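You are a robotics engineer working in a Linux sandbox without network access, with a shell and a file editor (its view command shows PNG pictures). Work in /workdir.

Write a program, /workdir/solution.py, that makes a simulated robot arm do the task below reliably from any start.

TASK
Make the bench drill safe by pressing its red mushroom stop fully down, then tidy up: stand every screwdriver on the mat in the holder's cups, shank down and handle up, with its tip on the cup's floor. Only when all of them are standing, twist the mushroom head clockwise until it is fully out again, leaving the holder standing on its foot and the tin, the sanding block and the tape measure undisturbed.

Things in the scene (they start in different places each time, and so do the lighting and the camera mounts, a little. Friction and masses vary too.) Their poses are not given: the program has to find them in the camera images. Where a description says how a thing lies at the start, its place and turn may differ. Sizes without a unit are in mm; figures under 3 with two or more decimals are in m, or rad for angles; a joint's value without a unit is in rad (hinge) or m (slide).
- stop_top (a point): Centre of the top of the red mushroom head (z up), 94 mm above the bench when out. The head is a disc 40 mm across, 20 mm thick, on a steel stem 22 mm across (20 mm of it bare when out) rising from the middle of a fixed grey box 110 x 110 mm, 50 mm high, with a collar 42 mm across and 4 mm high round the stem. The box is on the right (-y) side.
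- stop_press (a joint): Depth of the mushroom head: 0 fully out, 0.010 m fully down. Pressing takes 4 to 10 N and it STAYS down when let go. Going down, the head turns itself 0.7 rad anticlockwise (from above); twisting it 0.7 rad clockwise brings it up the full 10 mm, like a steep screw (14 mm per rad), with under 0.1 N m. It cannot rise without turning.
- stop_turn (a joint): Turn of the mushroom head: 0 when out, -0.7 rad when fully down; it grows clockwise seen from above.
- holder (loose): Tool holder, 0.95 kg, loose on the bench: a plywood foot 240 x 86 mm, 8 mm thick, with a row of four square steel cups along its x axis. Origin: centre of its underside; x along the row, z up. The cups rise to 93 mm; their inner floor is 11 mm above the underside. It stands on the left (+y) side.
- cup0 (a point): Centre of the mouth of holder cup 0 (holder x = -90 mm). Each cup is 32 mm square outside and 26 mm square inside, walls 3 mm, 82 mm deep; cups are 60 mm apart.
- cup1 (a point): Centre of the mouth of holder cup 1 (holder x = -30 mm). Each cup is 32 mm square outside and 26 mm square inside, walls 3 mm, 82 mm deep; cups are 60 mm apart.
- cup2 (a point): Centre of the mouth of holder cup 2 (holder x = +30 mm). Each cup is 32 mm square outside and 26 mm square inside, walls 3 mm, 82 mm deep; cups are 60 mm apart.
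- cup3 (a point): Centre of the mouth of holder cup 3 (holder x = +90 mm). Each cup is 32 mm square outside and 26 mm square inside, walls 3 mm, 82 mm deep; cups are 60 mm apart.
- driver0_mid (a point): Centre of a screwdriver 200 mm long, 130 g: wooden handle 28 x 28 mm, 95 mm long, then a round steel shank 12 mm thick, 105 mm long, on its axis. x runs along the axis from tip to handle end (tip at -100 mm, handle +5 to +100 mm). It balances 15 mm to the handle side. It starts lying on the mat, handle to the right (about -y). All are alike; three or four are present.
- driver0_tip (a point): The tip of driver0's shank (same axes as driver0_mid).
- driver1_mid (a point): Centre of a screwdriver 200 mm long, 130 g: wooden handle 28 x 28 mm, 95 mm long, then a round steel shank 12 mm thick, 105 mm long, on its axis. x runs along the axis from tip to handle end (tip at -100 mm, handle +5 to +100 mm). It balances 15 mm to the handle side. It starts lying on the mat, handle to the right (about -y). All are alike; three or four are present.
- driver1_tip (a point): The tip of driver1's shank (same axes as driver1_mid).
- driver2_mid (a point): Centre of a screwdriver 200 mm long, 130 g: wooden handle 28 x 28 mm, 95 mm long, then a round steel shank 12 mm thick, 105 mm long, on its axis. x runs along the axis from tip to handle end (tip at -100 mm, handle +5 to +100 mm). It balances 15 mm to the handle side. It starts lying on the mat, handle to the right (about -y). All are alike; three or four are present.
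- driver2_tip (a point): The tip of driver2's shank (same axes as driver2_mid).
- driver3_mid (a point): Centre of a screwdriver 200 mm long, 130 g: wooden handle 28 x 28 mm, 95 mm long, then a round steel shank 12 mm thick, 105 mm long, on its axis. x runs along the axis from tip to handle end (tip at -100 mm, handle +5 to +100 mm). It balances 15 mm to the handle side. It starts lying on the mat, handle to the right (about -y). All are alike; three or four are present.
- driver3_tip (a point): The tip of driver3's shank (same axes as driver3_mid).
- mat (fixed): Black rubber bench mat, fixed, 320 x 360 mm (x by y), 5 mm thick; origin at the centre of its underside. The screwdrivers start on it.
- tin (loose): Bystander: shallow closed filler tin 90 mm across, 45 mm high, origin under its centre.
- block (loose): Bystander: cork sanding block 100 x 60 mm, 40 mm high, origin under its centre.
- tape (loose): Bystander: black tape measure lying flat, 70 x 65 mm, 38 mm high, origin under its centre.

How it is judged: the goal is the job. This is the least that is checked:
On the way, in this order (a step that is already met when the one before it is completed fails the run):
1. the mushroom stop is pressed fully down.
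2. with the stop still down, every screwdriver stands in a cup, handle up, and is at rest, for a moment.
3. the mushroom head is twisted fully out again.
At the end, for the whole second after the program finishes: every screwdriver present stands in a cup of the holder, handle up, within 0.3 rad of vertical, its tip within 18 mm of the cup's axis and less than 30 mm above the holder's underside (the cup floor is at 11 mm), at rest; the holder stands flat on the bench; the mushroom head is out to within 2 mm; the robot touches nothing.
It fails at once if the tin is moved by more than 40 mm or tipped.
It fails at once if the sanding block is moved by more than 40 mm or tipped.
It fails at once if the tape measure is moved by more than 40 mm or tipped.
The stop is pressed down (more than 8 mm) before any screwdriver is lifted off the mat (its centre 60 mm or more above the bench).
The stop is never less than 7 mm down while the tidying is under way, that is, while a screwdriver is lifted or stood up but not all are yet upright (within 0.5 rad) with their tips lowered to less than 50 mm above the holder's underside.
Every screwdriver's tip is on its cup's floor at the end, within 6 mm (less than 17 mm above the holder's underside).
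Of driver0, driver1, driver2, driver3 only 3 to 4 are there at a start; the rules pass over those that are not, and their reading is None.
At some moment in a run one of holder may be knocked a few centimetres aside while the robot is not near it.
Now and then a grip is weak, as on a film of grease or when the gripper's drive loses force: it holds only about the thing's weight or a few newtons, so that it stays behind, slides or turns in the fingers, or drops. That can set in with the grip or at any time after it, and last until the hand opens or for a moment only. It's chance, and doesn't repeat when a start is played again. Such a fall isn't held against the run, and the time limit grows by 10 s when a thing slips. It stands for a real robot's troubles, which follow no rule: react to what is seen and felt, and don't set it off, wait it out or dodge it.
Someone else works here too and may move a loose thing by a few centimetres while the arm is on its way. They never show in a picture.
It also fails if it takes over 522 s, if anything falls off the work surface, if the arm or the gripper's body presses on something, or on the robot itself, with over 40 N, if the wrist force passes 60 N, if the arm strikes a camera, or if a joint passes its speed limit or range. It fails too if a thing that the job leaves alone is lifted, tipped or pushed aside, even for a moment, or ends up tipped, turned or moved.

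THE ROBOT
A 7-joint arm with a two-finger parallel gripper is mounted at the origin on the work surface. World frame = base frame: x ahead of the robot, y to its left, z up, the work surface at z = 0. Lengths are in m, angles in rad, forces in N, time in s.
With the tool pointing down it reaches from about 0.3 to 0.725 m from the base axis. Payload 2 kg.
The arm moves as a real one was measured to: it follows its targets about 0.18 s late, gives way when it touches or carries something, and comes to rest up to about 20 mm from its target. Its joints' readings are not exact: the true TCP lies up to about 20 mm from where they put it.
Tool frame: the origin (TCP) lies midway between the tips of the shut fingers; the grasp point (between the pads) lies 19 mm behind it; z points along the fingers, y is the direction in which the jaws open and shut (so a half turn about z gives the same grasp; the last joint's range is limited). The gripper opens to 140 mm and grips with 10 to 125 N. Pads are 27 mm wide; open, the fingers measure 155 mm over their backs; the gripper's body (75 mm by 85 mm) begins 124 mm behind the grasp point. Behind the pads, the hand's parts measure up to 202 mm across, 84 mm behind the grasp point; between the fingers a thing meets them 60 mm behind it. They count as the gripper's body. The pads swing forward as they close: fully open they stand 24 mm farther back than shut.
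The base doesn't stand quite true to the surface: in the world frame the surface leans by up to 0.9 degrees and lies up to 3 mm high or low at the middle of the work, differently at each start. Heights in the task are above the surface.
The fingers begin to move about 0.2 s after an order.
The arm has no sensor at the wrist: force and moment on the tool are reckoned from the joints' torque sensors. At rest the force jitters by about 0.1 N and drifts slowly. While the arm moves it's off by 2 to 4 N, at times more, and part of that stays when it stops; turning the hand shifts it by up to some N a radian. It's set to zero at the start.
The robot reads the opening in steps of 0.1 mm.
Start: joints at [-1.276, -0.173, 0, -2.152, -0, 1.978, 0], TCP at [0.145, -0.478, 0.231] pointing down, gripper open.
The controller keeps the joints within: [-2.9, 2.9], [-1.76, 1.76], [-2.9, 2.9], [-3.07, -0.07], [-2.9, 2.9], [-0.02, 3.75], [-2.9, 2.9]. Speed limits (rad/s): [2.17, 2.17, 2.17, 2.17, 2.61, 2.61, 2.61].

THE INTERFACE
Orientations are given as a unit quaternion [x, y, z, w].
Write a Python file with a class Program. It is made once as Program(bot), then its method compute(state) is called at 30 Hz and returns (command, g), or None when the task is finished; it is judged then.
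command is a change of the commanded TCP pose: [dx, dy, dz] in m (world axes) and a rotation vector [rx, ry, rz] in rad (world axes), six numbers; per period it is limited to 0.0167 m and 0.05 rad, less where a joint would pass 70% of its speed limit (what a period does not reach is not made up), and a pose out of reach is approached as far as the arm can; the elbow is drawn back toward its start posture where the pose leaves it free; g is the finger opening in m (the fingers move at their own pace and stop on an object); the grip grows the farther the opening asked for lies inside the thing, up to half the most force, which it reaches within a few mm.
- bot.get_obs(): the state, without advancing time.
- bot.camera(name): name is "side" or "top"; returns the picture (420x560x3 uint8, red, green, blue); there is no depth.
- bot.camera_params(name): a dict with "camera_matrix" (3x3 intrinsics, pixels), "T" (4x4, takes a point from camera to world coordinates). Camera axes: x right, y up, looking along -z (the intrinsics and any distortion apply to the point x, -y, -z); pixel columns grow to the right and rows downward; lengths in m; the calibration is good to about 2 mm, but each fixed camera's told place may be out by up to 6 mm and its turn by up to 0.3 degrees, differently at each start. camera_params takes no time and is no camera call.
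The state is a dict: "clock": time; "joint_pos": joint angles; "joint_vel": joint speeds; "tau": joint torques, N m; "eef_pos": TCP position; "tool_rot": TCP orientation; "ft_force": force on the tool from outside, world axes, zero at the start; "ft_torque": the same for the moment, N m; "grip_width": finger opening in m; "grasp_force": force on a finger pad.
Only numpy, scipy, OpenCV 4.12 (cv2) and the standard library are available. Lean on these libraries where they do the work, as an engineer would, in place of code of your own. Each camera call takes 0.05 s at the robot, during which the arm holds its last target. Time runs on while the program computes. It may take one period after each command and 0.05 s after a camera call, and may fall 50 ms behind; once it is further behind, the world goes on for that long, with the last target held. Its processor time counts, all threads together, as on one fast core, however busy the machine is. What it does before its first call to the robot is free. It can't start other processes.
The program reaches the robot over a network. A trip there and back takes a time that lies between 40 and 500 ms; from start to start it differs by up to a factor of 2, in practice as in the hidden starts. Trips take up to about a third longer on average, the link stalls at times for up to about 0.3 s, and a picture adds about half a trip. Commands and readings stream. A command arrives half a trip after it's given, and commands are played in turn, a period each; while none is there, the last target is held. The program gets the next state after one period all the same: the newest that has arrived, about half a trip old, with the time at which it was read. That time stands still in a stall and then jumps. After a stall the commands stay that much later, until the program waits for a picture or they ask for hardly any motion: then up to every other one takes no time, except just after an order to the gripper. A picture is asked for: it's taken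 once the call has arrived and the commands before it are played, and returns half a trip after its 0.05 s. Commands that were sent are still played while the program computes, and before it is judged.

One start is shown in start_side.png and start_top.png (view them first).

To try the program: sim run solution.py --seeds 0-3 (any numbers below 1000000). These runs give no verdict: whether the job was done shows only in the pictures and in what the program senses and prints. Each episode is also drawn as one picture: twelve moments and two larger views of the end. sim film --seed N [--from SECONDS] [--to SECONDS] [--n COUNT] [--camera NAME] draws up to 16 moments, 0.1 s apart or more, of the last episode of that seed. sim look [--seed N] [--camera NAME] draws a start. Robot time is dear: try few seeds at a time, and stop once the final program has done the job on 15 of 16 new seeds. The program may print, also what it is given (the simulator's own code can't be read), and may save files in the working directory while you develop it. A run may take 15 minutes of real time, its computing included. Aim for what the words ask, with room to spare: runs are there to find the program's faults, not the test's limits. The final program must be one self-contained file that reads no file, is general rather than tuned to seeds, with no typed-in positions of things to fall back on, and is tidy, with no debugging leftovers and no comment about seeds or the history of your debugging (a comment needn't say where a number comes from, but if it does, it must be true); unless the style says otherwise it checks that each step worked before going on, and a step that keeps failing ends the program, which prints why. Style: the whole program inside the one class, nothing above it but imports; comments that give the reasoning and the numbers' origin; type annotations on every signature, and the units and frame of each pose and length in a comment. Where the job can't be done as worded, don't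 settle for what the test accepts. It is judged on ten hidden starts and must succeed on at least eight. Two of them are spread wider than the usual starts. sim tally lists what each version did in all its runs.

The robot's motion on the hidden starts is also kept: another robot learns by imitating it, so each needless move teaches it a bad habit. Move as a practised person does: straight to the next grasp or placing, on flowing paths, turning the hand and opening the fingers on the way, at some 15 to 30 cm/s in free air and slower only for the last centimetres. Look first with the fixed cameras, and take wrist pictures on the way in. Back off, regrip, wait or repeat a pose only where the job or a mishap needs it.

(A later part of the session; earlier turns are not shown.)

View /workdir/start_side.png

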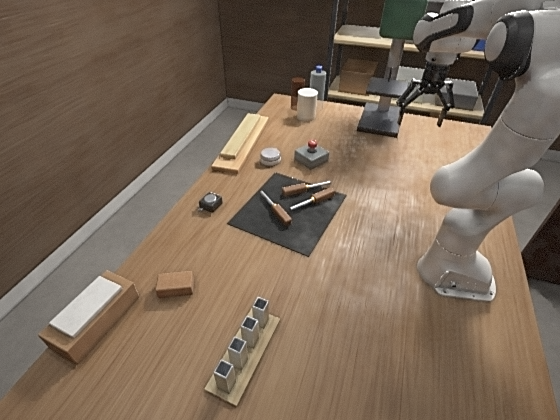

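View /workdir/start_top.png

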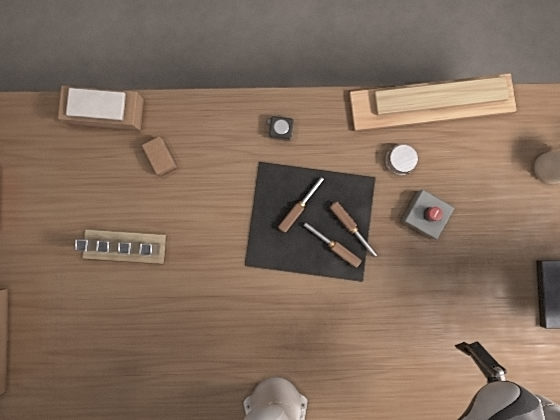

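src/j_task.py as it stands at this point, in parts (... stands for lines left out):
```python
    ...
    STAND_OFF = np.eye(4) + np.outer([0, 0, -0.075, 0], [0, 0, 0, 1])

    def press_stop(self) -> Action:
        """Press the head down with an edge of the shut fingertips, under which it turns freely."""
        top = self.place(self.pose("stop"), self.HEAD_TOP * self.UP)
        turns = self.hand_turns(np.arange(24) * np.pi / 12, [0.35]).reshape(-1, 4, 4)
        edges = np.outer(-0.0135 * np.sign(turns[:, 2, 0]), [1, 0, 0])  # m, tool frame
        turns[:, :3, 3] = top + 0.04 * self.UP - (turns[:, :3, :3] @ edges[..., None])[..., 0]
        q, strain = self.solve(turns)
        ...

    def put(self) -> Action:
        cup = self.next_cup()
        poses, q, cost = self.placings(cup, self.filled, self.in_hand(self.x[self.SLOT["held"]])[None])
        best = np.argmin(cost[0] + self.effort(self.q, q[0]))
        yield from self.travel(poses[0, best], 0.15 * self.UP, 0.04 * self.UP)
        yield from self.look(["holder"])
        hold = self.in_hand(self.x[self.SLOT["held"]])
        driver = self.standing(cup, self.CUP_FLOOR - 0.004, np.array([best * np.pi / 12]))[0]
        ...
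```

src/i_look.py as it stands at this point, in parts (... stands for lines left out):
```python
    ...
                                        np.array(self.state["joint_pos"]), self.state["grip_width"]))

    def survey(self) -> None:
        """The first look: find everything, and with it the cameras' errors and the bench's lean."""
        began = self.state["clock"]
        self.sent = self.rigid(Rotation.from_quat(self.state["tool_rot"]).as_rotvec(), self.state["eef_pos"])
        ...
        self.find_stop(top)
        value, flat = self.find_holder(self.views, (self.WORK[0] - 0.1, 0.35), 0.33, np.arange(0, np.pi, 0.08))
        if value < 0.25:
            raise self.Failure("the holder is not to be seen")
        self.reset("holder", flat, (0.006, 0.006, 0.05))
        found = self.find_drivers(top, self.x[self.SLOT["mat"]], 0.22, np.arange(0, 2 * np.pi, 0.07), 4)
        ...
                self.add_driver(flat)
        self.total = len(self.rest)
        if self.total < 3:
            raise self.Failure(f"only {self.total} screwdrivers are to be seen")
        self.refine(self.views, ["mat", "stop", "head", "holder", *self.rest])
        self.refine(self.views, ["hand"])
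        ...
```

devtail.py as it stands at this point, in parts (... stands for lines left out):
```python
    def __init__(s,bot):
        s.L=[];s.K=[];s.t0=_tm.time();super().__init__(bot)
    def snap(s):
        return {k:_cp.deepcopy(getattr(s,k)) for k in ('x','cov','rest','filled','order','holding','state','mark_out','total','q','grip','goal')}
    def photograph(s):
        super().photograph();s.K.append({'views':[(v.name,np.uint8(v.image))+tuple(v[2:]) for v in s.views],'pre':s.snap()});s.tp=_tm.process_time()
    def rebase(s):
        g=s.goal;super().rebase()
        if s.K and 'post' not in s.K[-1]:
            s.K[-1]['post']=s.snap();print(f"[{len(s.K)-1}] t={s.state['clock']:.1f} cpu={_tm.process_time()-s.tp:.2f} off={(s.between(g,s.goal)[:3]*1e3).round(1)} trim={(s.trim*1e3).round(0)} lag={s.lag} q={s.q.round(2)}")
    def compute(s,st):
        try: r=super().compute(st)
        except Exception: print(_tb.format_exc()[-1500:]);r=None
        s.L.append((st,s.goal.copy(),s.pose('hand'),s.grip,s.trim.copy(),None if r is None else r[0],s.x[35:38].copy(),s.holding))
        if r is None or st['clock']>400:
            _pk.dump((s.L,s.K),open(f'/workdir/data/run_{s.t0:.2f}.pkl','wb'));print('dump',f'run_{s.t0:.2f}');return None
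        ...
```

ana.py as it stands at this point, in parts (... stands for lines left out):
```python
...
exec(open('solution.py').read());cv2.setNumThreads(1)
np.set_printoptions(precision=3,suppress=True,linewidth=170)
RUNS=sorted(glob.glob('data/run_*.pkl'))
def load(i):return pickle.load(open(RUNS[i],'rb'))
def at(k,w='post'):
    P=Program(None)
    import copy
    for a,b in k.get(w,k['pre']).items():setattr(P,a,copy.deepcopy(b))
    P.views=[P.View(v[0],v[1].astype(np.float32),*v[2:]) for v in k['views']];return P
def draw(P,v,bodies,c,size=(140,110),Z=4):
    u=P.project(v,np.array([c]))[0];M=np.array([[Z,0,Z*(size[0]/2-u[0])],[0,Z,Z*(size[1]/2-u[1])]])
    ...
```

```bash
cd /workdir; python3 - <<'E'
def sub(f,*ab):
    f='src/'+f+'.py';s=open(f).read()
    for a,b in zip(ab[::2],ab[1::2]):
        assert a in s,(f,a);s=s.replace(a,b)
    open(f,'w').write(s)
def cut(f,a,b,new=''):
    f='src/'+f+'.py';s=open(f).read();i=s.index(a);j=s.index(b,i) if b else len(s);open(f,'w').write(s[:i]+new+s[j:])
cut('a_head','        "held": slice','    }\n')
sub('a_head','''    PINCH = np.array([0.0, 0.0, -0.015])  # m, tool frame: about the middle of the pads' contact
''','''
    PINCH = np.array([0.0, 0.0, -0.015])  # m, tool frame: about the middle of the pads' contact
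    HOVER = 0.14  # m, tip above the bench for the look at a cup: room for it to have slid down
    STAND_OFF = 0.075  # m back along the fingers for the look at a grasp: above all that lies about
    AJAR = 0.048  # m, opening round a handle: 10 mm to spare each side, yet clear of its neighbours
''')
sub('b_init','np.zeros(50), np.eye(50)','np.zeros(35), np.eye(35)',
'''        self.views: list[Program.View] = []
''','''        self.views: list[Program.View] = []  # of the latest look
        self.masked: dict[str, np.ndarray] = {}  # the same pictures; a 4th channel is 0 on the robot
        self.first: dict[str, np.ndarray] = {}  # the pictures of the first look
        self.eyes: list[np.ndarray] = []  # places of the top and the side camera, m, world
''',
'''        self.rest: dict[str, float] = {}  # lying screwdrivers: axis height above the bench, m
''','''        self.loose: list[np.ndarray] = []  # lying screwdrivers, as lying() takes them
''',
'''        self.holding = False
''','''        self.held: np.ndarray | None = None  # the screwdriver in the hand, as in_hand() takes it
''',
'''        self.trim = np.zeros(6)  # correction of the target: m and rad, world axes
''','''        self.trim = np.zeros(3)  # correction of the target, m, world axes
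        self.way_out = np.zeros(3)  # how the next arc leaves the present pose, m, world axes
''')
cut('d_filter','    def in_hand','    def pose')
sub('d_filter','if body in ("hand", "held"):','if body == "hand":','return hand if body == "hand" else hand @ self.in_hand(x[..., self.SLOT["held"]])','return hand',
'''        height = self.rest.get(body, 0.0)
        if body == "head":
            height = self.HEAD_TOP - x[..., self.SLOT["depth"]]
''','''        height = self.HEAD_TOP - x[..., self.SLOT["depth"]] if body == "head" else 0.0
''')
cut('e_edges',"        # Rounded edges make","        cups = [",'''        carried = []
        if self.held is not None:
            parts = (self.box((0.0525, 0, 0), (0.095, self.HANDLE, self.HANDLE)), self.cylinder(0.006, -0.1, 0.005, 0))
            carried = [self.place(self.pose("hand") @ self.in_hand(self.held), part) for part in parts]
''')
cut('e_edges','        if body == "holder":','    def outline','''        mouths = [self.box((x, 0, self.CUP_MOUTH), (0.026, 0.026, 0)) for x in self.CUP_X]
        foot = self.box((0, 0, 0.004), (0.24, 0.086, 0.008))
        return [self.Shape([foot], self.PLYWOOD, standing + cups + carried),
                self.Shape(mouths, self.DARK, standing + carried)]

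''')
sub('e_edges','''                               standing + cups + carried)]
        if body == "stop"''','''                               cups)]
        if body == "stop"''')
sub('f1_search','clear, smooth = self.clear_of_robot(view),','clear, smooth = self.masked[view.name][..., 3],',
'layers * self.clear_of_robot(view)[..., None]','layers * self.masked[view.name][..., 3:]',
'self.plan_view(top, self.clear_of_robot(top),','self.plan_view(top, self.masked["top"][..., 3],',
'''            steel_part = (shank[:3].mean(axis=0) + shank[:3].min(axis=0)) / 2 - 0.3 * np.maximum(shank[3], 0)''','''            steel_part = (shank[:3].mean(axis=0) + shank[:3].min(axis=0)) / 2 - 0.3 * np.maximum(shank[3], 0)''')
sub('f2_fit','    def driver_rim','''    # ------------------------------------------------------------------ fitting screwdrivers

    def driver_rim''','    def leaning','''    def in_hand(self, held: np.ndarray) -> np.ndarray:
        """Pose(s) in the tool frame of a screwdriver between the pads, which leave it three freedoms.

        They are the pinch point's x and z in the screwdriver's frame (m) and its pitch (rad).
        """
        pitched = self.rigid(held[..., 2:] * [0, 1, 0], self.PINCH)
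        return pitched @ self.rigid(0.0, -held[..., [0, 0, 1]] * [1, 0, 1])

    def leaning''')
# motion
sub('g_motion','1.3 * self.holding','1.3 * (self.held is not None)',
'''        self.trim = self.between(self.spring_target(0.0), self.sent)
''','''        # Commands are changes, so calling the present target right takes up any error in it.
        self.sent, self.trim = self.spring_target(0.0), np.zeros(3)
''','past[then][1][:3] + errors[then] - self.trim[:3]','past[then][1] + errors[then] - self.trim','self.trim[:3] += correction','self.trim += correction',
'''        target = self.moved(self.spring_target(push), self.trim[:3], self.trim[3:])
        command = self.between(self.sent, target)''','''        command = self.between(self.sent, self.moved(self.spring_target(push), self.trim))''')
sub('b_init',"# the controller's target, in the joint readings' idea of the world","# the controller's target, world as the joint readings see it")
cut('g_motion','    def follow',None,'''    def dropped(self) -> bool:
        """Whether the fingers have closed past the handle they held."""
        return self.held is not None and self.state["grip_width"] < 0.02

    def follow(self, path: np.ndarray, joints: np.ndarray, speed: float = 0.28) -> Action:
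        """Run along tool poses at up to a speed in m/s; joints are the angles that go with them.

        If the screwdriver in the hand is lost, the arm comes to a smooth stop where it is.
        """
        moves = self.between(path[:-1], path[1:])
        # Turning and the joints are kept to about 1.1 rad/s, well below where commands are cut.
        times = np.linalg.norm([np.linalg.norm(moves[:, :3], axis=1) / speed,
                                np.linalg.norm(moves[:, 3:], axis=1) / 1.2,
                                np.abs(np.diff(joints, axis=0)).max(axis=1) / 1.2], ord=6, axis=0)
        clock = np.concatenate([[0.0], np.cumsum(times + 1e-6)])
        ticks = np.arange(1, int(clock[-1] / self.PERIOD) + 14)
        pace = self.ease(ticks / 12) * self.ease(ticks[::-1] / 15)
        now, braking = 0.0, 0
        for stride in pace / pace.sum() * clock[-1]:
            braking += self.dropped()
            if braking >= 10:
                return
            now += stride * (1 - self.ease(braking / 10))
            at = np.interp(now, clock, np.arange(len(path)))
            i = min(int(at), len(moves) - 1)
            yield self.step(self.moved(path[i], *(moves[i] * (at - i)).reshape(2, 3)))

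    def shift(self, offset: np.ndarray) -> Action:
        """Move the tool straight by an offset (m, world axes)."""
        yield from self.follow(np.array([self.goal, self.moved(self.goal, offset)]), np.zeros((2, 7)), 0.15)

    def travel(self, target: np.ndarray, way_in: np.ndarray, opening: float | None = None) -> Action:
        """Go to a tool pose in one arc, setting the fingers' opening (m) once they are clear.

        The arc is a Bezier curve; self.way_out and way_in (m, world axes) lead from its ends to its
        control points. The hand turns as it would if the joints went straight there, which keeps
        the wrist off its limits. Of a few arcs, the shortest that keeps its distances is taken.
        """
        u = np.linspace(0, 1, 33)[:, None]
        joints = self.q + self.ease((u - 0.06) / 0.9) * (self.solve(target[None])[0][0] - self.q)
        frames = self.links(joints)
        path = self.moved(frames[:, 7], 0.0, self.ease(u) * self.between(frames[-1, 7], target)[3:])
        start, end = self.goal[:3, 3], target[:3, 3]
        centres, radii = self.robot_balls(joints)
        centres, wrist = centres - path[:, None, :3, 3], frames[:, 4, :3, 3] - path[:, :3, 3]

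        # Arcs rise more or less, make for the goal sooner, or swing round the standing handles.
        swings = (0.0, 0.1, 0.2) if self.filled else (0.0,)
        rise, eager, swing = np.array(list(itertools.product((0, 0.05, 0.11, 0.2), (0, 0.3), swings))).T[..., None, None]
        aside = swing * self.toward_empty()
        near_start = np.linalg.norm(start - self.pose("holder")[:3, 3]) < np.linalg.norm(end - self.pose("holder")[:3, 3])
        first = start + self.way_out + rise * self.UP + eager * (end - start) * [1, 1, 0] + near_start * aside
        second = end + way_in + rise * self.UP + (not near_start) * aside
        arcs = (1 - u) ** 3 * start + 3 * (1 - u) ** 2 * u * first + 3 * (1 - u) * u ** 2 * second + u ** 3 * end
        balls = centres + arcs[:, :, None]
        gaps = self.gaps(balls, radii, self.filled, clutter=True)
        # The ends may be close to things; away from them the distance asked for grows to 45 mm.
        wanted = np.minimum(*(gaps[:, i, None] + 0.3 * np.linalg.norm(balls - balls[:, i, None], axis=3)[..., None]
                              for i in (0, -1))).clip(max=0.045)
        # Wrist to shoulder: at 0.69 m the elbow is near straight, at 0.26 m near folded.
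        stretch = np.linalg.norm(wrist + arcs - frames[0, 1, :3, 3], axis=2)
        overstretch = np.maximum(stretch - max(0.685, *stretch[0, [0, -1]]), min(0.27, *stretch[0, [0, -1]]) - stretch)
        cost = (np.linalg.norm(np.diff(arcs, axis=1), axis=2).sum(axis=1) + 40 * overstretch.max(axis=1).clip(min=0)
                + 12 * ((wanted - gaps).max(axis=(1, 2, 3)) - 0.005).clip(min=0))
        path[:, :3, 3] = arcs[np.argmin(cost)]
        self.way_out = np.zeros(3)
        for command in self.follow(path, joints):
            if opening is not None and np.linalg.norm(self.goal[:3, 3] - start) >= min(0.1, np.linalg.norm(end - start) / 2):
                self.grip = opening
            yield command

    def approach(self, target: np.ndarray, axis: np.ndarray, point: np.ndarray, gate: float,
                 tolerance: float, guard: float = np.inf) -> Action:
        """Come down along an axis (world, pointing back) onto a tool pose; return if it got there.

        The point (m, tool frame) must be seen on the line, within a tolerance (m), before it passes
        the gate (m short of the target). Until it is seen nearer than guard (m), the goal stays
        within 30 mm of it, which limits the force on an obstacle to about 14 N. The speeds are
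        such that the news arrives in time, so the arm stops only if something is wrong.
        """
        end = self.place(target, point)
        error = self.place(self.goal, point) - end
        left, turn = error @ axis, self.between(target, self.goal)[3:]
        aside = error - left * axis
        aligning = 7 + 250 * np.linalg.norm(aside) + 30 * np.linalg.norm(turn)  # periods
        gliding = max(left - gate, 0.0) / ((aligning + self.lag + 3) * self.PERIOD)  # m/s
        aligned, speed, stuck = False, 0.0, 0
        for n in itertools.count(1):
            error = self.place(self.pose("hand"), point) - end
            seen = error @ axis
            aligned |= n > aligning and (np.linalg.norm(error - seen * axis) < tolerance or n > aligning + 100)
            floor, limit = (0.0, 0.1) if aligned else (gate, gliding)
            if aligned and seen > guard:
                floor, limit = seen - 0.03, 0.026 / (self.lag * self.PERIOD)
            room = max(left - max(floor, 0.0), 0.0)
            speed = min(speed + 0.01, limit, np.sqrt(0.6 * room))  # 0.3 m/s2 either way
            left -= min(speed * self.PERIOD, room)
            fade = 1 - self.ease(n / aligning)
            goal = self.moved(target, 0.0, fade * turn)
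            goal[:3, 3] += end + left * axis + fade * aside - self.place(goal, point)
            # In contact the trim would only wind up.
            yield self.step(goal, point if guard == np.inf or left > gate - 0.008 else None)
            stuck = stuck + 1 if aligned and speed < 0.01 else 0
            if self.dropped() or stuck > self.lag + 10:
                return False
            if aligned and left <= 0.0:
                return True

''')
# planning
sub('h_plan','''max(self.grip, self.HANDLE) if self.holding else 0.05)''','''self.AJAR)''','if self.holding:','if self.held is not None:','self.in_hand(self.x[self.SLOT["held"]])','self.in_hand(self.held)',
'self.hand_balls(q, 0.045)','self.hand_balls(q, self.AJAR)','self.hand_balls(q, 0.04)','self.hand_balls(q, self.AJAR)',
'self.hidden(points, view.mount[:3, 3], centres, radii).mean(axis=-1) for view in self.views','self.hidden(points, eye, centres, radii).mean(axis=-1) for eye in self.eyes',
'''        local = {body: self.place(np.linalg.inv(self.pose(body)), centres) for body in {b[0] for b in boxes}}
        beyond = np.stack([np.abs(local[body] - centre) - np.array(size) / 2 for body, centre, size in boxes], axis=-2)
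        return np.linalg.norm(np.maximum(beyond, 0), axis=-1) + np.minimum(beyond.max(axis=-1), 0) - radii[:, None]
''','''        local = {body: self.place(np.linalg.inv(self.pose(body)), centres) for body in {b[0] for b in boxes}}
        return np.stack([self.outside(local[body] - centre, size) - radii for body, centre, size in boxes], axis=-1)

    @staticmethod
    def outside(points: np.ndarray, size: Any) -> np.ndarray:
        """Signed distance (m) of points from a box centred on the origin of their frame."""
        x, y, z = (np.abs(points[..., i]) - size[i] / 2 for i in range(3))
        beyond = np.sqrt(x.clip(min=0) ** 2 + y.clip(min=0) ** 2 + z.clip(min=0) ** 2)
        return beyond + np.maximum(np.maximum(x, y), z).clip(max=0)
''')
cut('h_plan','    def grasps','    def toward_empty','''    def grasps(self, driver: np.ndarray, pinch: float) -> np.ndarray:
        """Tool poses that pinch a screwdriver (a pose) at some m along it, leaning toward its tip.

        The lean shares the quarter turn between grasp and cup: the hand need not lie level there.
        """
        turns = self.hand_turns([np.pi], self.TILTS)[0]
        turns[..., 0, 3] = pinch - (turns[..., :3, :3] @ self.PINCH)[..., 0]
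        # The pads' lowest edge, 13.5 mm beside the TCP, stays 2 mm above what the handle lies on.
        turns[..., 2, 3] = (0.002 - self.HANDLE / 2 + 0.0135 * np.sin(self.TILTS))[:, None]
        return driver @ turns.reshape(-1, 4, 4)

''')
sub('a_head','    HOVER =','''    TILTS = np.array([0.15, 0.3, 0.45, 0.6, 0.75])  # rad, the hand's choice of leans at a grasp
    # m along the screwdriver: next to the balance point, or farther back if that is hemmed in.
    PINCHES = (0.023, 0.07)
    HOVER =''')
cut('h_plan','    def options','    def choose_order','''    def options(self, cup: int, filled: Sequence[int]) -> list[tuple[float, int, float, int]]:
        """For each lying screwdriver its best grasp for a cup: cost, its index, pinch, grasp index."""
        _, placed, place_cost = self.placings(cup, filled, np.linalg.inv(self.grasps(np.eye(4), self.PINCHES[0])))
        drivers, best = self.lying(np.array(self.loose)), []
        for index, driver in enumerate(drivers):
            grasps = np.concatenate([self.grasps(driver, pinch) for pinch in self.PINCHES])
            q, strain = self.solve(np.concatenate([grasps, grasps @ self.rigid(0.0, -self.STAND_OFF * self.UP)]))
            low, above = np.split(q, 2)
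            top, side = self.unseen(above, self.place(driver, np.outer(np.linspace(-0.1, 0.1, 7), [1, 0, 0])))
            cost = (sum(np.split(strain, 2)) + self.crowding(low, self.filled) + 0.7 * top + 0.2 * side + 3 * top * side
                    + self.effort(self.q, above) - 20 * driver[2, 3])  # one that lies on another goes first
            fingers, radii = self.hand_balls(low, self.AJAR)
            for other in np.delete(drivers, index, axis=0):
                local = self.place(np.linalg.inv(other), fingers)
                gap = np.minimum(self.outside(local - [0.0525, 0, 0], (0.095, self.HANDLE, self.HANDLE)),
                                 self.outside(local, (0.2, 0.012, 0.012))) - radii
                cost += 1.5 * (1 - gap.min(axis=1) / 0.008).clip(min=0) ** 2
            onward = place_cost + self.effort(low.reshape(2, -1, 1, 7), placed)
            cost = cost.reshape(2, -1) + onward.min(axis=2) + [[0.0], [1.5]]
            pinch, grasp = np.unravel_index(cost.argmin(), cost.shape)
            best.append((cost.min(), index, self.PINCHES[pinch], int(grasp)))
        return best

''')
sub('h_plan','sum(cost for cost, _, _ in self.options','sum(cost for cost, *_ in self.options')
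E
cat > src/i_look.py <<'E'
    # ------------------------------------------------------------------ looking

    def photograph(self, cameras: Sequence[str]) -> None:
        """Take pictures, each with the joint readings that go with it."""
        self.views = []
        for name in cameras:
            image = self.bot.camera(name).astype(np.float32)
            told, self.state = self.bot.camera_params(name), self.bot.get_obs()
            self.views.append(self.View(name, image, np.array(told["camera_matrix"]), np.array(told["T"]),
                                        np.array(self.state["joint_pos"]), self.state["grip_width"]))

    def mask_robot(self) -> None:
        self.masked = {view.name: np.dstack([view.image, self.clear_of_robot(view)]) for view in self.views}

    def survey(self) -> None:
        """The first look: find everything, and with it the cameras' errors and the bench's lean."""
        began = self.state["clock"]
        self.photograph(("top", "side"))
        # Two pictures take about three trips; a command shows after one trip and the arm's 0.18 s.
        self.lag = int(np.clip(((self.state["clock"] - began) / 2.8 + 0.25) / self.PERIOD, 9, 30))
        self.first = {view.name: view.image for view in self.views}
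        self.eyes = [view.mount[:3, 3] for view in self.views]
        self.mask_robot()
        top = self.views[0]
        self.find_mat(top)
        self.find_stop(top)
        value, flat = self.find_holder(self.WORK + 0.3 * np.array([-0.3, 1.2]), 0.33, np.arange(0, np.pi, 0.1))
        if value < 0.25:
            raise self.Failure("the holder is not to be seen")
        self.reset("holder", flat, (0.006, 0.006, 0.05))
        self.refine(self.views, ["mat", "stop", "head", "holder"])
        self.refine(self.views, ["hand"])
        self.mark_out = self.mark_angle(top)
        for value, flat in self.find_drivers(top, self.x[self.SLOT["mat"]], 0.22, np.arange(0, 2 * np.pi, 0.09), 5):
            score, driver = self.fit_lying(np.append(flat, (self.lying_height(flat), 0.0)), 0.006, 0.06)
            if value > 0.5 and score > 3.0 and self.apart(driver[None], self.loose)[0]:
                self.loose.append(driver)
        self.loose = self.loose[:4]
        self.total = len(self.loose)
        if self.total < 3:
            raise self.Failure(f"only {self.total} screwdrivers are to be seen")
        self.rebase()

    def look(self, cameras: Sequence[str] = ("top", "side"), fixed: Sequence[str] = ()) -> Action:
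        """Take pictures and find the hand and the holder again, and any fixed things named."""
        yield from self.hold(3)
        self.photograph(cameras)
        self.reset("slack", 0.0, 0.001)
        self.mask_robot()
        old, bodies = self.x[self.SLOT["holder"]].copy(), ["hand", *fixed]
        # The whole holder is some 240 outline points in one picture.
        if sum(len(self.outline("holder", view)[0]) for view in self.views) > 80:
            value, flat = self.find_holder(old, 0.09, old[2] + np.arange(-5, 6) * 0.08)
            self.reset("holder", flat if value > 0.15 else old, (0.005, 0.005, 0.04))
            bodies.append("holder")
        self.refine(self.views, bodies)
        self.mask_robot()
        self.rebase()

    def lying_height(self, flat: np.ndarray) -> float:
        """Height (m) of the axis of a screwdriver lying flat at (x, y, yaw), on or off the mat."""
        handle = flat[:2] + 0.03 * np.array([np.cos(flat[2]), np.sin(flat[2])])
        on_mat = self.place(np.linalg.inv(self.pose("mat")) @ self.pose("bench"), np.append(handle, 0.0))
        return self.HANDLE / 2 + self.MAT_TOP * bool(np.all(np.abs(on_mat[:2]) < (0.17, 0.19)))

    @staticmethod
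    def apart(drivers: np.ndarray, others: Sequence[np.ndarray]) -> np.ndarray:
        """Which of some lying screwdrivers do not lie in the very place of one of the others."""
        free = np.ones(len(drivers), bool)
        for other in others:
            offset = ((drivers[:, :2] - other[:2]) @ [1, 1j]) * np.exp(-1j * other[2])
            free &= (np.abs(offset.imag) > 0.016) | (np.abs(offset.real) > 0.15) | (np.abs(np.sin(drivers[:, 2] - other[2])) > 0.3)
        return free

    def fit_lying(self, guess: np.ndarray, reach: float, turn: float,
                  others: Sequence[np.ndarray] = ()) -> tuple[float, np.ndarray]:
        """Evidence and place of a screwdriver within reach (m) and a turn (rad) of a lying guess."""
        step = min(reach / 2, 0.005)
        return self.fit_driver(self.lying, guess, (reach, reach, turn, 0, 0), (step, step, min(turn, 0.06), 1, 1),
                               lambda drivers: self.apart(drivers, others))

    def track_driver(self, index: int) -> bool:
        """Find a lying screwdriver again at or near its last place; return whether it is there."""
        guess, others = self.loose[index], self.loose[:index] + self.loose[index + 1:]
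        score, driver = self.fit_lying(guess, 0.006, 0.04)
        # A fit that is weak, or pushed to the end of its reach, hints that it has been moved.
        if score < 2.8 or np.abs(driver - guess)[:2].max() > 0.005:
            _, rough = self.fit_lying(guess, 0.06, 0.3, others)
            score, driver = max((score + 0.2, driver), self.fit_lying(rough, 0.012, 0.04), key=lambda fit: fit[0])
        self.loose[index] = driver
        return score > 1.2

    def track_held(self) -> float:
        """Find how the screwdriver sits in the hand; return by how much (rad) it has turned there."""
        def fit(guess: np.ndarray, reach: Any, step: Any) -> tuple[float, np.ndarray]:
            return self.fit_driver(lambda held: hand @ self.in_hand(held), guess, reach, step,
                                   lambda held: (held[:, 0] > 0) & (held[:, 0] < 0.108), new=True)

        hand, before = self.pose("hand"), self.held
        score, self.held = fit(before, (0.004, 0.003, 0.02), (0.002, 0.0015, 0.01))
        # The grasp tells the pose well, so a slip is believed only on clearly better evidence.
        # Turn and offset are sought first, then the slide along the axis, which shows less.
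        for turn in (0.3, 1.5):
            if turn < 1 or score < 1.0:
                _, rough = fit(before + [0.015, 0, 0], (0.015, 0.012, turn), (0.015, 0.004, 0.035))
                rival, held = fit(np.array([0.054, *rough[1:]]), (0.054, 0.003, 0.03), (0.0035, 0.003, 0.03))
                if rival > max(score + 0.5, 0.5):
                    score, self.held = rival, held
        return abs(self.held[2] - before[2])

    def stands_in(self, cup: int) -> float:
        """Evidence for a handle above a cup: over 1 if it shows, under 0 if the cup shows empty."""
        return self.fit_driver(lambda lean: self.leaning(cup, lean), np.zeros(3), (0.24, 0.24, 0.52),
                               (0.04, 0.04, 0.52), new=True, shank=False)[0]

    def head_turn(self) -> float | None:
        """By how much (rad) the head's stripe shows it turned from fully out; None if it is hidden."""
        mark = self.mark_angle(self.views[0]) if self.views[0].name == "top" else None
        if mark is None or self.mark_out is None:
            return None
        return (mark - self.mark_out + 1.2) % np.pi - 1.2

    def find_fallen(self) -> list[tuple[float, np.ndarray]]:
        """Search the whole reach for screwdrivers not yet accounted for: evidence and place of each.

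        One may be propped on something. The picture it is found in fixes the lines of sight to
        its two ends, and the other picture tells how high up those lines they are.
        """
        found = []
        heights = np.array(list(itertools.product(np.arange(0.006, 0.15, 0.006), repeat=2)))[..., None]
        for view in self.views:
            eye = self.place(np.linalg.inv(self.pose("bench")), self.eye(view)[:3, 3])
            for value, flat in self.find_drivers(view, self.WORK + [-0.05, 0.15], 0.45, np.arange(0, 2 * np.pi, 0.09), 8):
                level = np.append(flat, (self.lying_height(flat), 0.0))
                if value < 0.3 or not self.apart(level[None], self.loose)[0]:
                    continue
                ends = np.append(flat[:2], 0.019) + np.outer([-0.1, 0.1], [np.cos(flat[2]), np.sin(flat[2]), 0])
                ends = ends + (eye - ends) * (heights - 0.019) / (eye[2] - 0.019)
                axis, middle = ends[:, 1] - ends[:, 0], ends.mean(axis=1)
                propped = np.column_stack([middle[:, :2], np.arctan2(axis[:, 1], axis[:, 0]), middle[:, 2],
                                           -np.arcsin(axis[:, 2] / np.linalg.norm(axis, axis=1))])
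                score, level = self.fit_lying(level, 0.012, 0.08)
                rival, propped = self.fit_driver(self.lying, propped[np.argmax(self.evidence(self.lying(propped)))],
                                                 (0.008, 0.008, 0.04, 0.004, 0.04), (0.004, 0.004, 0.04, 0.004, 0.04))
                score, driver = (score, level) if score + 0.5 > rival else (rival, propped)
                # Off the mat, whatever was there from the start is no screwdriver.
                if self.lying_height(driver) < self.HANDLE / 2 + self.MAT_TOP:
                    score = self.evidence(self.lying(driver[None]), new=True)[0]
                found.append((score, driver))
        return sorted(found, key=lambda fit: -fit[0])

    def count_up(self) -> bool:
        """Account for every screwdriver, lying or standing, in the latest look; return if that worked.

        What was known before, and is merely out of sight now, is taken to be still there.
        """
        cups = [self.stands_in(cup) for cup in range(4)]
        self.loose = [driver for score, driver in (self.fit_lying(old, 0.006, 0.04) for old in self.loose) if score > -0.5]
        standing = [cup for cup in range(4) if cups[cup] > (0.5 if cup in self.filled else 1.0)]
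        if len(self.loose) + len(standing) != self.total:
            for score, driver in self.find_fallen():
                if score > 2.0 and self.apart(driver[None], self.loose)[0]:
                    self.loose.append(driver)
        self.loose = self.loose[:self.total]
        likeliest = sorted(range(4), key=lambda cup: -cups[cup] - 0.7 * (cup in self.filled))[:self.total - len(self.loose)]
        if any(cups[cup] < (0.0 if cup in self.filled else 0.9) for cup in likeliest):
            return False
        self.filled = likeliest
        return True

E
cat > src/j_task.py <<'E'
    # ------------------------------------------------------------------ the job

    def press_stop(self) -> Action:
        """Press the head down with an edge of the shut fingertips, under which it turns freely.

        The hand leans so that both cameras see the fingers, which finds the joints' errors.
        """
        turns = self.hand_turns(np.arange(24) * np.pi / 12, [0.35]).reshape(-1, 4, 4)
        edges = np.outer(-0.0135 * np.sign(turns[:, 2, 0]), [1, 0, 0])  # m, tool frame
        turns[:, :3, 3] = -(turns[:, :3, :3] @ edges[..., None])[..., 0]
        for push in (20.0, 27.0, 27.0):  # N; twice what the stop may take, then more
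            top = self.place(self.pose("stop"), self.HEAD_TOP * self.UP)
            above = self.moved(turns, top + 0.04 * self.UP)
            q, strain = self.solve(above)
            hidden = self.unseen(q, top + np.outer([0.0, 0.04, 0.07], self.UP)).sum(axis=0)
            best = np.argmin(strain + self.effort(self.q, q) + 2 * hidden)
            yield from self.travel(above[best], 0.05 * self.UP, 0.0)
            yield from self.look(fixed=("stop", "head"))
            top = self.place(self.pose("stop"), self.HEAD_TOP * self.UP)
            touch, unloaded = self.moved(turns[best], top), self.state["ft_force"][2]
            yield from self.approach(touch, self.UP, edges[best], 0.008, 0.005)
            pressed = False
            for n in range(1, 50 + self.lag):
                sunk = self.moved(touch, -self.HEAD_TRAVEL * self.ease(n / 15) * self.UP)
                yield self.step(sunk, push=push * self.ease(n / 20))
                # Down is where the fingers stand 10 mm lower and bear more than the stop can take.
                depth = top[2] - self.place(self.pose("hand"), edges[best])[2]
                pressed = abs(depth - self.HEAD_TRAVEL) < 0.004 and self.state["ft_force"][2] - unloaded > 14
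                if pressed and n > 20:
                    break
            for n in range(7, -1, -1):
                yield self.step(self.goal, push=push * n / 8)
            self.way_out = 0.08 * self.UP
            if pressed:
                self.reset("depth", self.HEAD_TRAVEL, 0.001)
                return
        raise self.Failure("the stop does not go down")

    def take_stock(self, looked: bool) -> Action:
        """After a mishap, find every screwdriver: from here, or else with the arm out of the way."""
        if not looked:
            yield from self.look()
        for side in (-1, 1, -1):
            if self.count_up():
                return
            # Drawn in beside the base, the arm hides little of the bench from either camera.
            bearing = -0.75 + 0.35 * side
            clear = self.moved(self.hand_turns(np.arange(12) * np.pi / 6, [0.0])[:, 0, 0],
                               (0.4 * np.cos(bearing), 0.4 * np.sin(bearing), 0.25))
            q, strain = self.solve(clear)
            yield from self.travel(clear[np.argmin(strain + self.effort(self.q, q))], np.zeros(3))
            yield from self.look()
        if not self.count_up():
            raise self.Failure("a screwdriver is neither in a cup nor to be seen on the bench")

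    def pick(self) -> Action:
        """Grasp the handiest lying screwdriver; return whether it is in the hand."""
        cost, index, pinch, choice = min(self.options(self.next_cup(), self.filled))
        if cost > 50:
            raise self.Failure("a screwdriver lies where the hand cannot get at it")
        driver = self.lying(self.loose[index])
        above = self.grasps(driver, pinch)[choice] @ self.rigid(0.0, -self.STAND_OFF * self.UP)
        yield from self.travel(above, -0.04 * above[:3, 2], self.AJAR)
        # Once the filter has seen the hand here and at the holder, a clear top view is enough.
        hidden = self.unseen(self.q[None], self.place(driver, np.outer(np.linspace(-0.1, 0.1, 7), [1, 0, 0])))[0, 0]
        yield from self.look(("top",) if self.filled and hidden < 0.3 else ("top", "side"))

        turn = self.head_turn()
        if turn is not None and turn < self.HEAD_TURN - 0.14:  # less than 8 mm down
            yield from self.press_stop()
            return False
        if not self.track_driver(index):
            del self.loose[index]
            yield from self.take_stock(looked=False)
            return False
        if self.filled and self.stands_in(self.filled[-1]) < -0.4:
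            yield from self.take_stock(looked=False)
            return False

        driver = self.lying(self.loose[index])
        grasp = self.grasps(driver, pinch)[choice]
        yield from self.approach(grasp, -grasp[:3, 2], self.PINCH, 0.038, 0.004)
        self.grip = 0.0  # the firmest grip, and the fingers shut at once if the handle is lost
        yield from self.hold(self.lag + 20, lambda: self.state["grasp_force"] > 20)
        if self.state["grasp_force"] < 20 or abs(self.state["grip_width"] - self.HANDLE) > 0.007:
            self.grip = self.AJAR
            yield from self.hold(10)
            self.way_out = -0.04 * grasp[:3, 2]
            return False
        hand = np.linalg.inv(driver) @ self.pose("hand")
        pinched = self.place(hand, self.PINCH)
        self.held = np.array([pinched[0], pinched[2] * np.sign(hand[1, 1]), np.arctan2(-hand[0, 2], hand[0, 0])])
        self.taken = self.loose.pop(index)
        self.way_out = 0.12 * self.UP
        return True

    def put(self) -> Action:
        """Stand the screwdriver in the next cup, or if it is lost on the way, find it again."""
        cup, heading, blocked = self.next_cup(), None, 0
        depth = self.CUP_MOUTH - self.CUP_FLOOR + 0.004  # the soft arm takes up the last 4 mm
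        # If the tip lands on the rim twice, the next tries aim a little ahead, behind and aside.
        nudges = 0.006 * np.array([[0, 0, 0], [0, 0, 0], [0, 0, 1], [0, 0, -1], [0, 1, 0], [0, -1, 0]])
        for _ in range(10):
            if heading is None:
                poses, q, cost = self.placings(cup, self.filled, self.in_hand(self.held)[None])
                heading = np.argmin(cost[0] + self.effort(self.q, q[0]))
                yield from self.travel(poses[0, heading], 0.04 * self.UP)
            if not self.dropped():
                yield from self.look()
            if self.dropped():
                break
            if self.track_held() > 0.15:
                heading, self.way_out = None, 0.03 * self.UP
                continue
            hold = self.in_hand(self.held)
            driver = self.standing(cup, self.CUP_MOUTH - depth, np.array([heading * np.pi / 12]))[0]
            target = driver @ self.rigid(0.0, nudges[blocked]) @ np.linalg.inv(hold)
            if (yield from self.approach(target, driver[:3, 0], self.place(hold, self.TIP),
                                         depth + 0.008, 0.0025, depth - 0.012)):
                yield from self.hold(4)
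                self.grip, self.held = self.AJAR, None
                self.filled.append(cup)
                yield from self.hold(10)
                self.way_out = -0.12 * self.goal[:3, 2] + 0.03 * self.UP
                return
            blocked += 1
            if self.dropped() or blocked == len(nudges):
                break
            tip = self.place(np.linalg.inv(self.pose("holder")) @ self.goal @ hold, self.TIP)
            yield from self.shift((self.HOVER - tip[2]) * self.UP)
        if not self.dropped():
            raise self.Failure("a screwdriver does not go into its cup")
        # It may never have left the mat; count_up() strikes it off if it is not there.
        self.grip, self.held = self.AJAR, None
        self.loose.append(self.taken)
        self.way_out = 0.06 * self.UP
        yield from self.hold(8)
        yield from self.take_stock(looked=False)

    def twist_stop(self) -> Action:
        """Twist the head out, provided that all screwdrivers are seen standing; return if they are."""
        turns = self.hand_turns(np.arange(24) * np.pi / 12, [0.0])[:, 0, 0]
        twist = self.HEAD_TURN + 0.15  # rad; the arm's spring and the pads take up the excess
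        for attempt in range(4):
            above = self.moved(turns, self.pose("head")[:3, 3] + 0.035 * self.UP)
            q, strain = self.solve(above)
            best = np.argmin(strain + self.effort(self.q, q) + 10 * (q[:, 6] + twist > 2.4))
            yield from self.travel(above[best], 0.05 * self.UP, 0.07)
            yield from self.look(fixed=("stop",))
            if attempt == 0 and min(self.stands_in(cup) for cup in self.filled) < 0.8:
                yield from self.take_stock(looked=True)
                if self.loose:
                    return False
                if np.linalg.norm(self.between(self.goal, above[best])[:3]) > 0.03:
                    yield from self.travel(above[best], 0.05 * self.UP, 0.07)
            grasp = self.moved(turns[best], self.pose("head")[:3, 3] - 0.017 * self.UP)
            yield from self.approach(grasp, self.UP, self.PINCH, 0.022, 0.005)
            self.grip = 0.036
            yield from self.hold(self.lag + 20, lambda: self.state["grasp_force"] > 5)
            # The hand rises with the head, along its thread.
            for n in range(1, 42):
                turn = twist * self.ease(n / 36)
                rise = (self.HEAD_TRAVEL + 0.002) * min(turn / self.HEAD_TURN, 1)
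                yield self.step(self.moved(grasp, rise * self.UP, -turn * self.UP))
            self.grip = 0.07
            yield from self.hold(10)
            self.reset("depth", 0.0, 0.001)

            # Withdraw to the nearest place from which the top camera sees the head's stripe.
            ways = self.rigid(np.outer(np.arange(12) * np.pi / 6, self.UP), 0.0)[:, :3, 0]
            away = np.concatenate([self.moved(np.tile(self.goal, (12, 1, 1)), reach * ways + 0.09 * self.UP,
                                              0.2 * np.cross(self.UP, ways)) for reach in (0.05, 0.12, 0.2)])
            q, strain = self.solve(away)
            hidden = self.unseen(q, self.place(self.pose("head"), self.cylinder(0.035, 0, 0, 2)))[0]
            self.way_out = 0.09 * self.UP
            yield from self.travel(away[np.argmin(strain + self.effort(self.q, q) + 20 * hidden)], np.zeros(3))
            yield from self.look(("top",))
            turn = self.head_turn()
            if turn is None or turn < 0.09:  # 0.14 rad is 2 mm
                return True
            self.reset("depth", self.HEAD_TRAVEL * turn / self.HEAD_TURN, 0.001)
        raise self.Failure("the stop does not twist out")

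    def job(self) -> Action:
        self.survey()
        self.choose_order()
        yield from self.press_stop()
        for _ in range(self.total + 12):  # each round takes some 15 s, so this fits the time allowed
            if self.loose:
                if (yield from self.pick()):
                    yield from self.put()
            elif (yield from self.twist_stop()):
                return
        raise self.Failure("too many grasps have failed")
E
python3 - <<'E'
def sub(f,*ab):
    f='src/'+f+'.py';s=open(f).read()
    for a,b in zip(ab[::2],ab[1::2]):
        assert a in s,(f,a);s=s.replace(a,b)
    open(f,'w').write(s)
sub('f1_search','''def find_holder(self, views: list[View], centre: Any, reach: float,
                    yaws: np.ndarray)''','def find_holder(self, centre: Any, reach: float, yaws: np.ndarray)','for view in views:\n            clear','for view in self.views:\n            clear','len(views)','len(self.views)')
sub('b_init','WORK = (0.5, 0.0)','WORK = np.array([0.5, 0.0])','        self.mark_out:','        self.taken = np.zeros(5)  # where that one lay\n        self.mark_out:')
s=open('devtail.py').read()
s=s.replace("'rest','filled','order','holding'","'loose','filled','order','held','lag'").replace("def photograph(s):\n        super().photograph()","def photograph(s,c):\n        super().photograph(c)").replace("s.x[35:38].copy(),s.holding","s.held").replace("g=s.goal;","g=s.goal;tr=s.trim;").replace("(s.trim*1e3)","(tr*1e3)").replace(" lag={s.lag}"," hol={s.x[32:35].round(4)}")
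s+='''
def _wrap(n,extra=lambda s:''):
    f=getattr(_Base,n)
    def g(s,*a,**k):
        t=_tm.process_time();b=extra(s);r=f(s,*a,**k);print('   ',n,a,'->',np.round(r,3) if isinstance(r,float) else r,b,'>' if len(str(b)) else '',extra(s),f'{_tm.process_time()-t:.2f}s');return r
    setattr(Program,n,g)
_wrap('track_held',lambda s:s.held.round(4));_wrap('stands_in');_wrap('head_turn');_wrap('count_up',lambda s:(np.round(s.loose,3).tolist(),s.filled));_wrap('track_driver');_wrap('find_fallen')
def _app(s,target,axis,point,*a):
    t=s.state['clock'];r=yield from _Base.approach(s,target,axis,point,*a);print(f"    approach {r} {t:.1f}+{s.state['clock']-t:.1f}s trim {(s.trim*1e3).round(1)}");return r
Program.approach=_app
'''
open('devtail.py','w').write(s)
s=open('ana.py').read()
s=s.replace("for v in k['views']];return P","for v in k['views']];P.mask_robot();P.first=FIRST;P.eyes=EYES;return P").replace("def load(i):return pickle.load(open(RUNS[i],'rb'))","FIRST={};EYES=[]\ndef load(i):\n    L,K=pickle.load(open(RUNS[i],'rb'));FIRST.update({v[0]:np.float32(v[1]) for v in K[0]['views']});EYES[:]=[v[3][:3,3] for v in K[0]['views']];return L,K")
open('ana.py','w').write(s)
E
sh mk.sh
cat > dry.py <<'E'
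from ana import *
from collections import deque
class Bot:
    def __init__(s,d):s.d=d
    def camera(s,n):return s.d[n]
    def camera_params(s,n):return s.d[n+'_p']
    def get_obs(s):return dict(s.d['st'],clock=1.2)
class Dry(Program):
    rnd=None
    def survey(s):
        t=time.process_time();super().survey();s.ts=time.process_time()-t;s.note=[]
        if s.rnd is not None:
            r=s.rnd;s.x[32:35]=r.uniform(.33,.55),r.uniform(.28,.45),r.uniform(0,np.pi);c=np.array([r.uniform(.45,.58),r.uniform(-.08,.03)]);a=r.uniform(0,np.pi)
            s.loose=[np.r_[c+(i-1.5)*.065*np.array([-np.sin(a),np.cos(a)]),a+np.pi*r.integers(2)+r.normal()*.1,.019,0] for i in range(4)];s.total=4
    def look(s,*a,**k):
        yield from s.hold(s.lag+2);s.rebase()
    def head_turn(s):return None
    def track_driver(s,i):return True
    def track_held(s):s.note.append(f'a{abs(np.arcsin(np.sin(s.held[2]))):.2f} u{s.unseen(s.q[None],s.place(s.goal@s.in_hand(s.held),np.outer([-.15,-.1,-.07,-.04,-.01],[1,0,0])))[:,0]}');return 0
    def stands_in(s,c):return 2
def run(i,rnd=None):
    d=pickle.load(open(f'data/s{i}.pkl','rb'));P=Dry(Bot(d));P.rnd=rnd;st=dict(d['st']);H=deque(maxlen=18);Q=[];X=[];G=[];cpu=[];C=[]
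    for n in range(9000):
        t=time.process_time();r=P.compute(st);cpu.append(time.process_time()-t)
        if r is None:break
        H.append((P.q-P.x[:7],r[1]));q,g=H[0];Q.append(P.q);X.append(P.goal[:3,3]);C.append(r[0])
        G.append(P.gaps(*P.robot_balls(P.q[None]),P.filled)[0,:,3:].min() if P.filled else 1)
        st=dict(st,clock=n/30,joint_pos=q,grip_width=max(g,.026) if P.filled or P.x[31]>.005 else g,grasp_force=60*(g<.04),ft_force=np.array([0,0,20.*(P.goal[2,3]<.1)]))
    Q=np.array(Q);X=np.array(X);cpu=np.array(cpu)
    print(i,P.total,f'T={n/30:.0f} len={np.linalg.norm(np.diff(X,axis=0),axis=1).sum():.2f} zmax={X[:,2].max():.2f} qd={np.abs(np.diff(Q,axis=0)).max()*30:.2f} q4[{Q[:,3].min():.2f},{Q[:,3].max():.2f}] q5 {np.abs(Q[:,4]).max():.2f} q6 {Q[:,5].max():.2f} q7 {np.abs(Q[:,6]).max():.2f} q7len {np.abs(np.diff(Q[:,6])).sum():.1f} cpu {P.ts:.1f} {np.sort(cpu)[::-1][[0,1,2,8]].round(2)} {np.median(cpu):.4f}',*P.note)
    return P,X,Q
if __name__=='__main__':
    S=[]
    for i in range(12):
        P,X,Q=run(i,np.random.default_rng(i+int(sys.argv[1])) if len(sys.argv)>1 else None)
        if i<4:t=np.arange(len(X))/30;S+=[('x',t,X),('q',t,Q)]
    plot(S,'a.png',H=170)
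E
export OMP_NUM_THREADS=1 OPENBLAS_NUM_THREADS=1; python3 dry.py | grep -v Done
```

View /workdir/a.png

```text
0 4 T=62 len=6.62 zmax=0.30 qd=1.17 q4[-2.59,-1.12] q5 1.43 q6 2.62 q7 2.30 q7len 14.9 cpu 2.0 [2.39 0.18 0.17 0.05] 0.0018 a0.75 u[0. 0.] a0.45 u[0. 0.] a0.15 u[0. 0.] a0.15 u[0. 0.]
1 3 T=47 len=4.18 zmax=0.27 qd=1.48 q4[-2.34,-0.89] q5 0.97 q6 2.52 q7 2.34 q7len 12.6 cpu 1.6 [1.96 0.18 0.17 0.04] 0.0016 a0.60 u[0. 0.] a0.15 u[0. 0.] a0.45 u[0. 0.]
2 4 T=62 len=6.27 zmax=0.37 qd=1.39 q4[-2.60,-1.69] q5 1.41 q6 2.61 q7 2.30 q7len 15.8 cpu 2.1 [2.53 0.18 0.18 0.06] 0.0019 a0.75 u[0. 0.] a0.45 u[0.  0.2] a0.60 u[0. 0.] a0.75 u[0. 0.]
3 4 T=62 len=6.51 zmax=0.31 qd=1.29 q4[-2.64,-1.18] q5 1.44 q6 2.38 q7 2.36 q7len 13.9 cpu 2.0 [2.41 0.22 0.22 0.05] 0.0023 a0.60 u[0. 0.] a0.60 u[0.  0.6] a0.60 u[0. 0.] a0.60 u[0. 0.]
4 3 T=47 len=4.60 zmax=0.28 qd=1.15 q4[-2.62,-1.70] q5 1.46 q6 2.62 q7 2.26 q7len 8.7 cpu 1.9 [2.28 0.19 0.16 0.04] 0.0020 a0.75 u[0. 0.] a0.45 u[0.6 0. ] a0.75 u[1. 0.]
5 4 T=62 len=6.19 zmax=0.27 qd=1.31 q4[-2.78,-1.35] q5 1.49 q6 2.67 q7 2.32 q7len 16.2 cpu 1.9 [2.27 0.2  0.19 0.06] 0.0022 a0.75 u[0. 0.] a0.75 u[0. 0.] a0.60 u[0. 0.] a0.15 u[0. 0.]
6 3 T=47 len=4.89 zmax=0.27 qd=1.42 q4[-2.24,-1.27] q5 1.09 q6 2.50 q7 1.67 q7len 7.4 cpu 1.9 [2.24 0.18 0.17 0.05] 0.0022 a0.30 u[0.4 0. ] a0.15 u[0.2 0. ] a0.15 u[0.2 0. ]
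7 3 T=49 len=5.43 zmax=0.26 qd=1.09 q4[-2.80,-1.26] q5 1.41 q6 2.84 q7 1.57 q7len 8.7 cpu 2.0 [2.37 0.18 0.18 0.04] 0.0020 a0.15 u[0.4 0. ] a0.15 u[0.2 0. ] a0.15 u[0.2 0. ]
8 4 T=59 len=5.85 zmax=0.27 qd=1.21 q4[-2.84,-1.41] q5 1.40 q6 2.55 q7 2.37 q7len 13.2 cpu 1.9 [2.24 0.19 0.18 0.05] 0.0019 a0.75 u[0. 0.] a0.60 u[0.2 0. ] a0.60 u[0.2 0. ] a0.15 u[0. 0.]
9 4 T=62 len=6.15 zmax=0.26 qd=1.44 q4[-2.64,-1.22] q5 1.41 q6 2.63 q7 2.34 q7len 17.5 cpu 1.7 [2.05 0.2  0.18 0.06] 0.0021 a0.60 u[0. 0.] a0.75 u[0. 0.] a0.60 u[0. 0.] a0.60 u[0. 0.]
10 4 T=60 len=6.26 zmax=0.33 qd=1.31 q4[-2.95,-1.55] q5 1.41 q6 2.68 q7 2.23 q7len 11.0 cpu 2.0 [2.35 0.18 0.17 0.05] 0.0020 a0.75 u[0. 0.] a0.75 u[0. 0.] a0.45 u[0. 0.] a0.75 u[0. 0.]
11 4 T=59 len=6.15 zmax=0.28 qd=1.19 q4[-2.76,-1.56] q5 1.40 q6 2.60 q7 2.59 q7len 12.8 cpu 2.1 [2.51 0.2  0.18 0.05] 0.0020 a0.60 u[0. 0.] a0.45 u[0.2 0. ] a0.15 u[0. 0.] a0.60 u[0.4 0. ]
```

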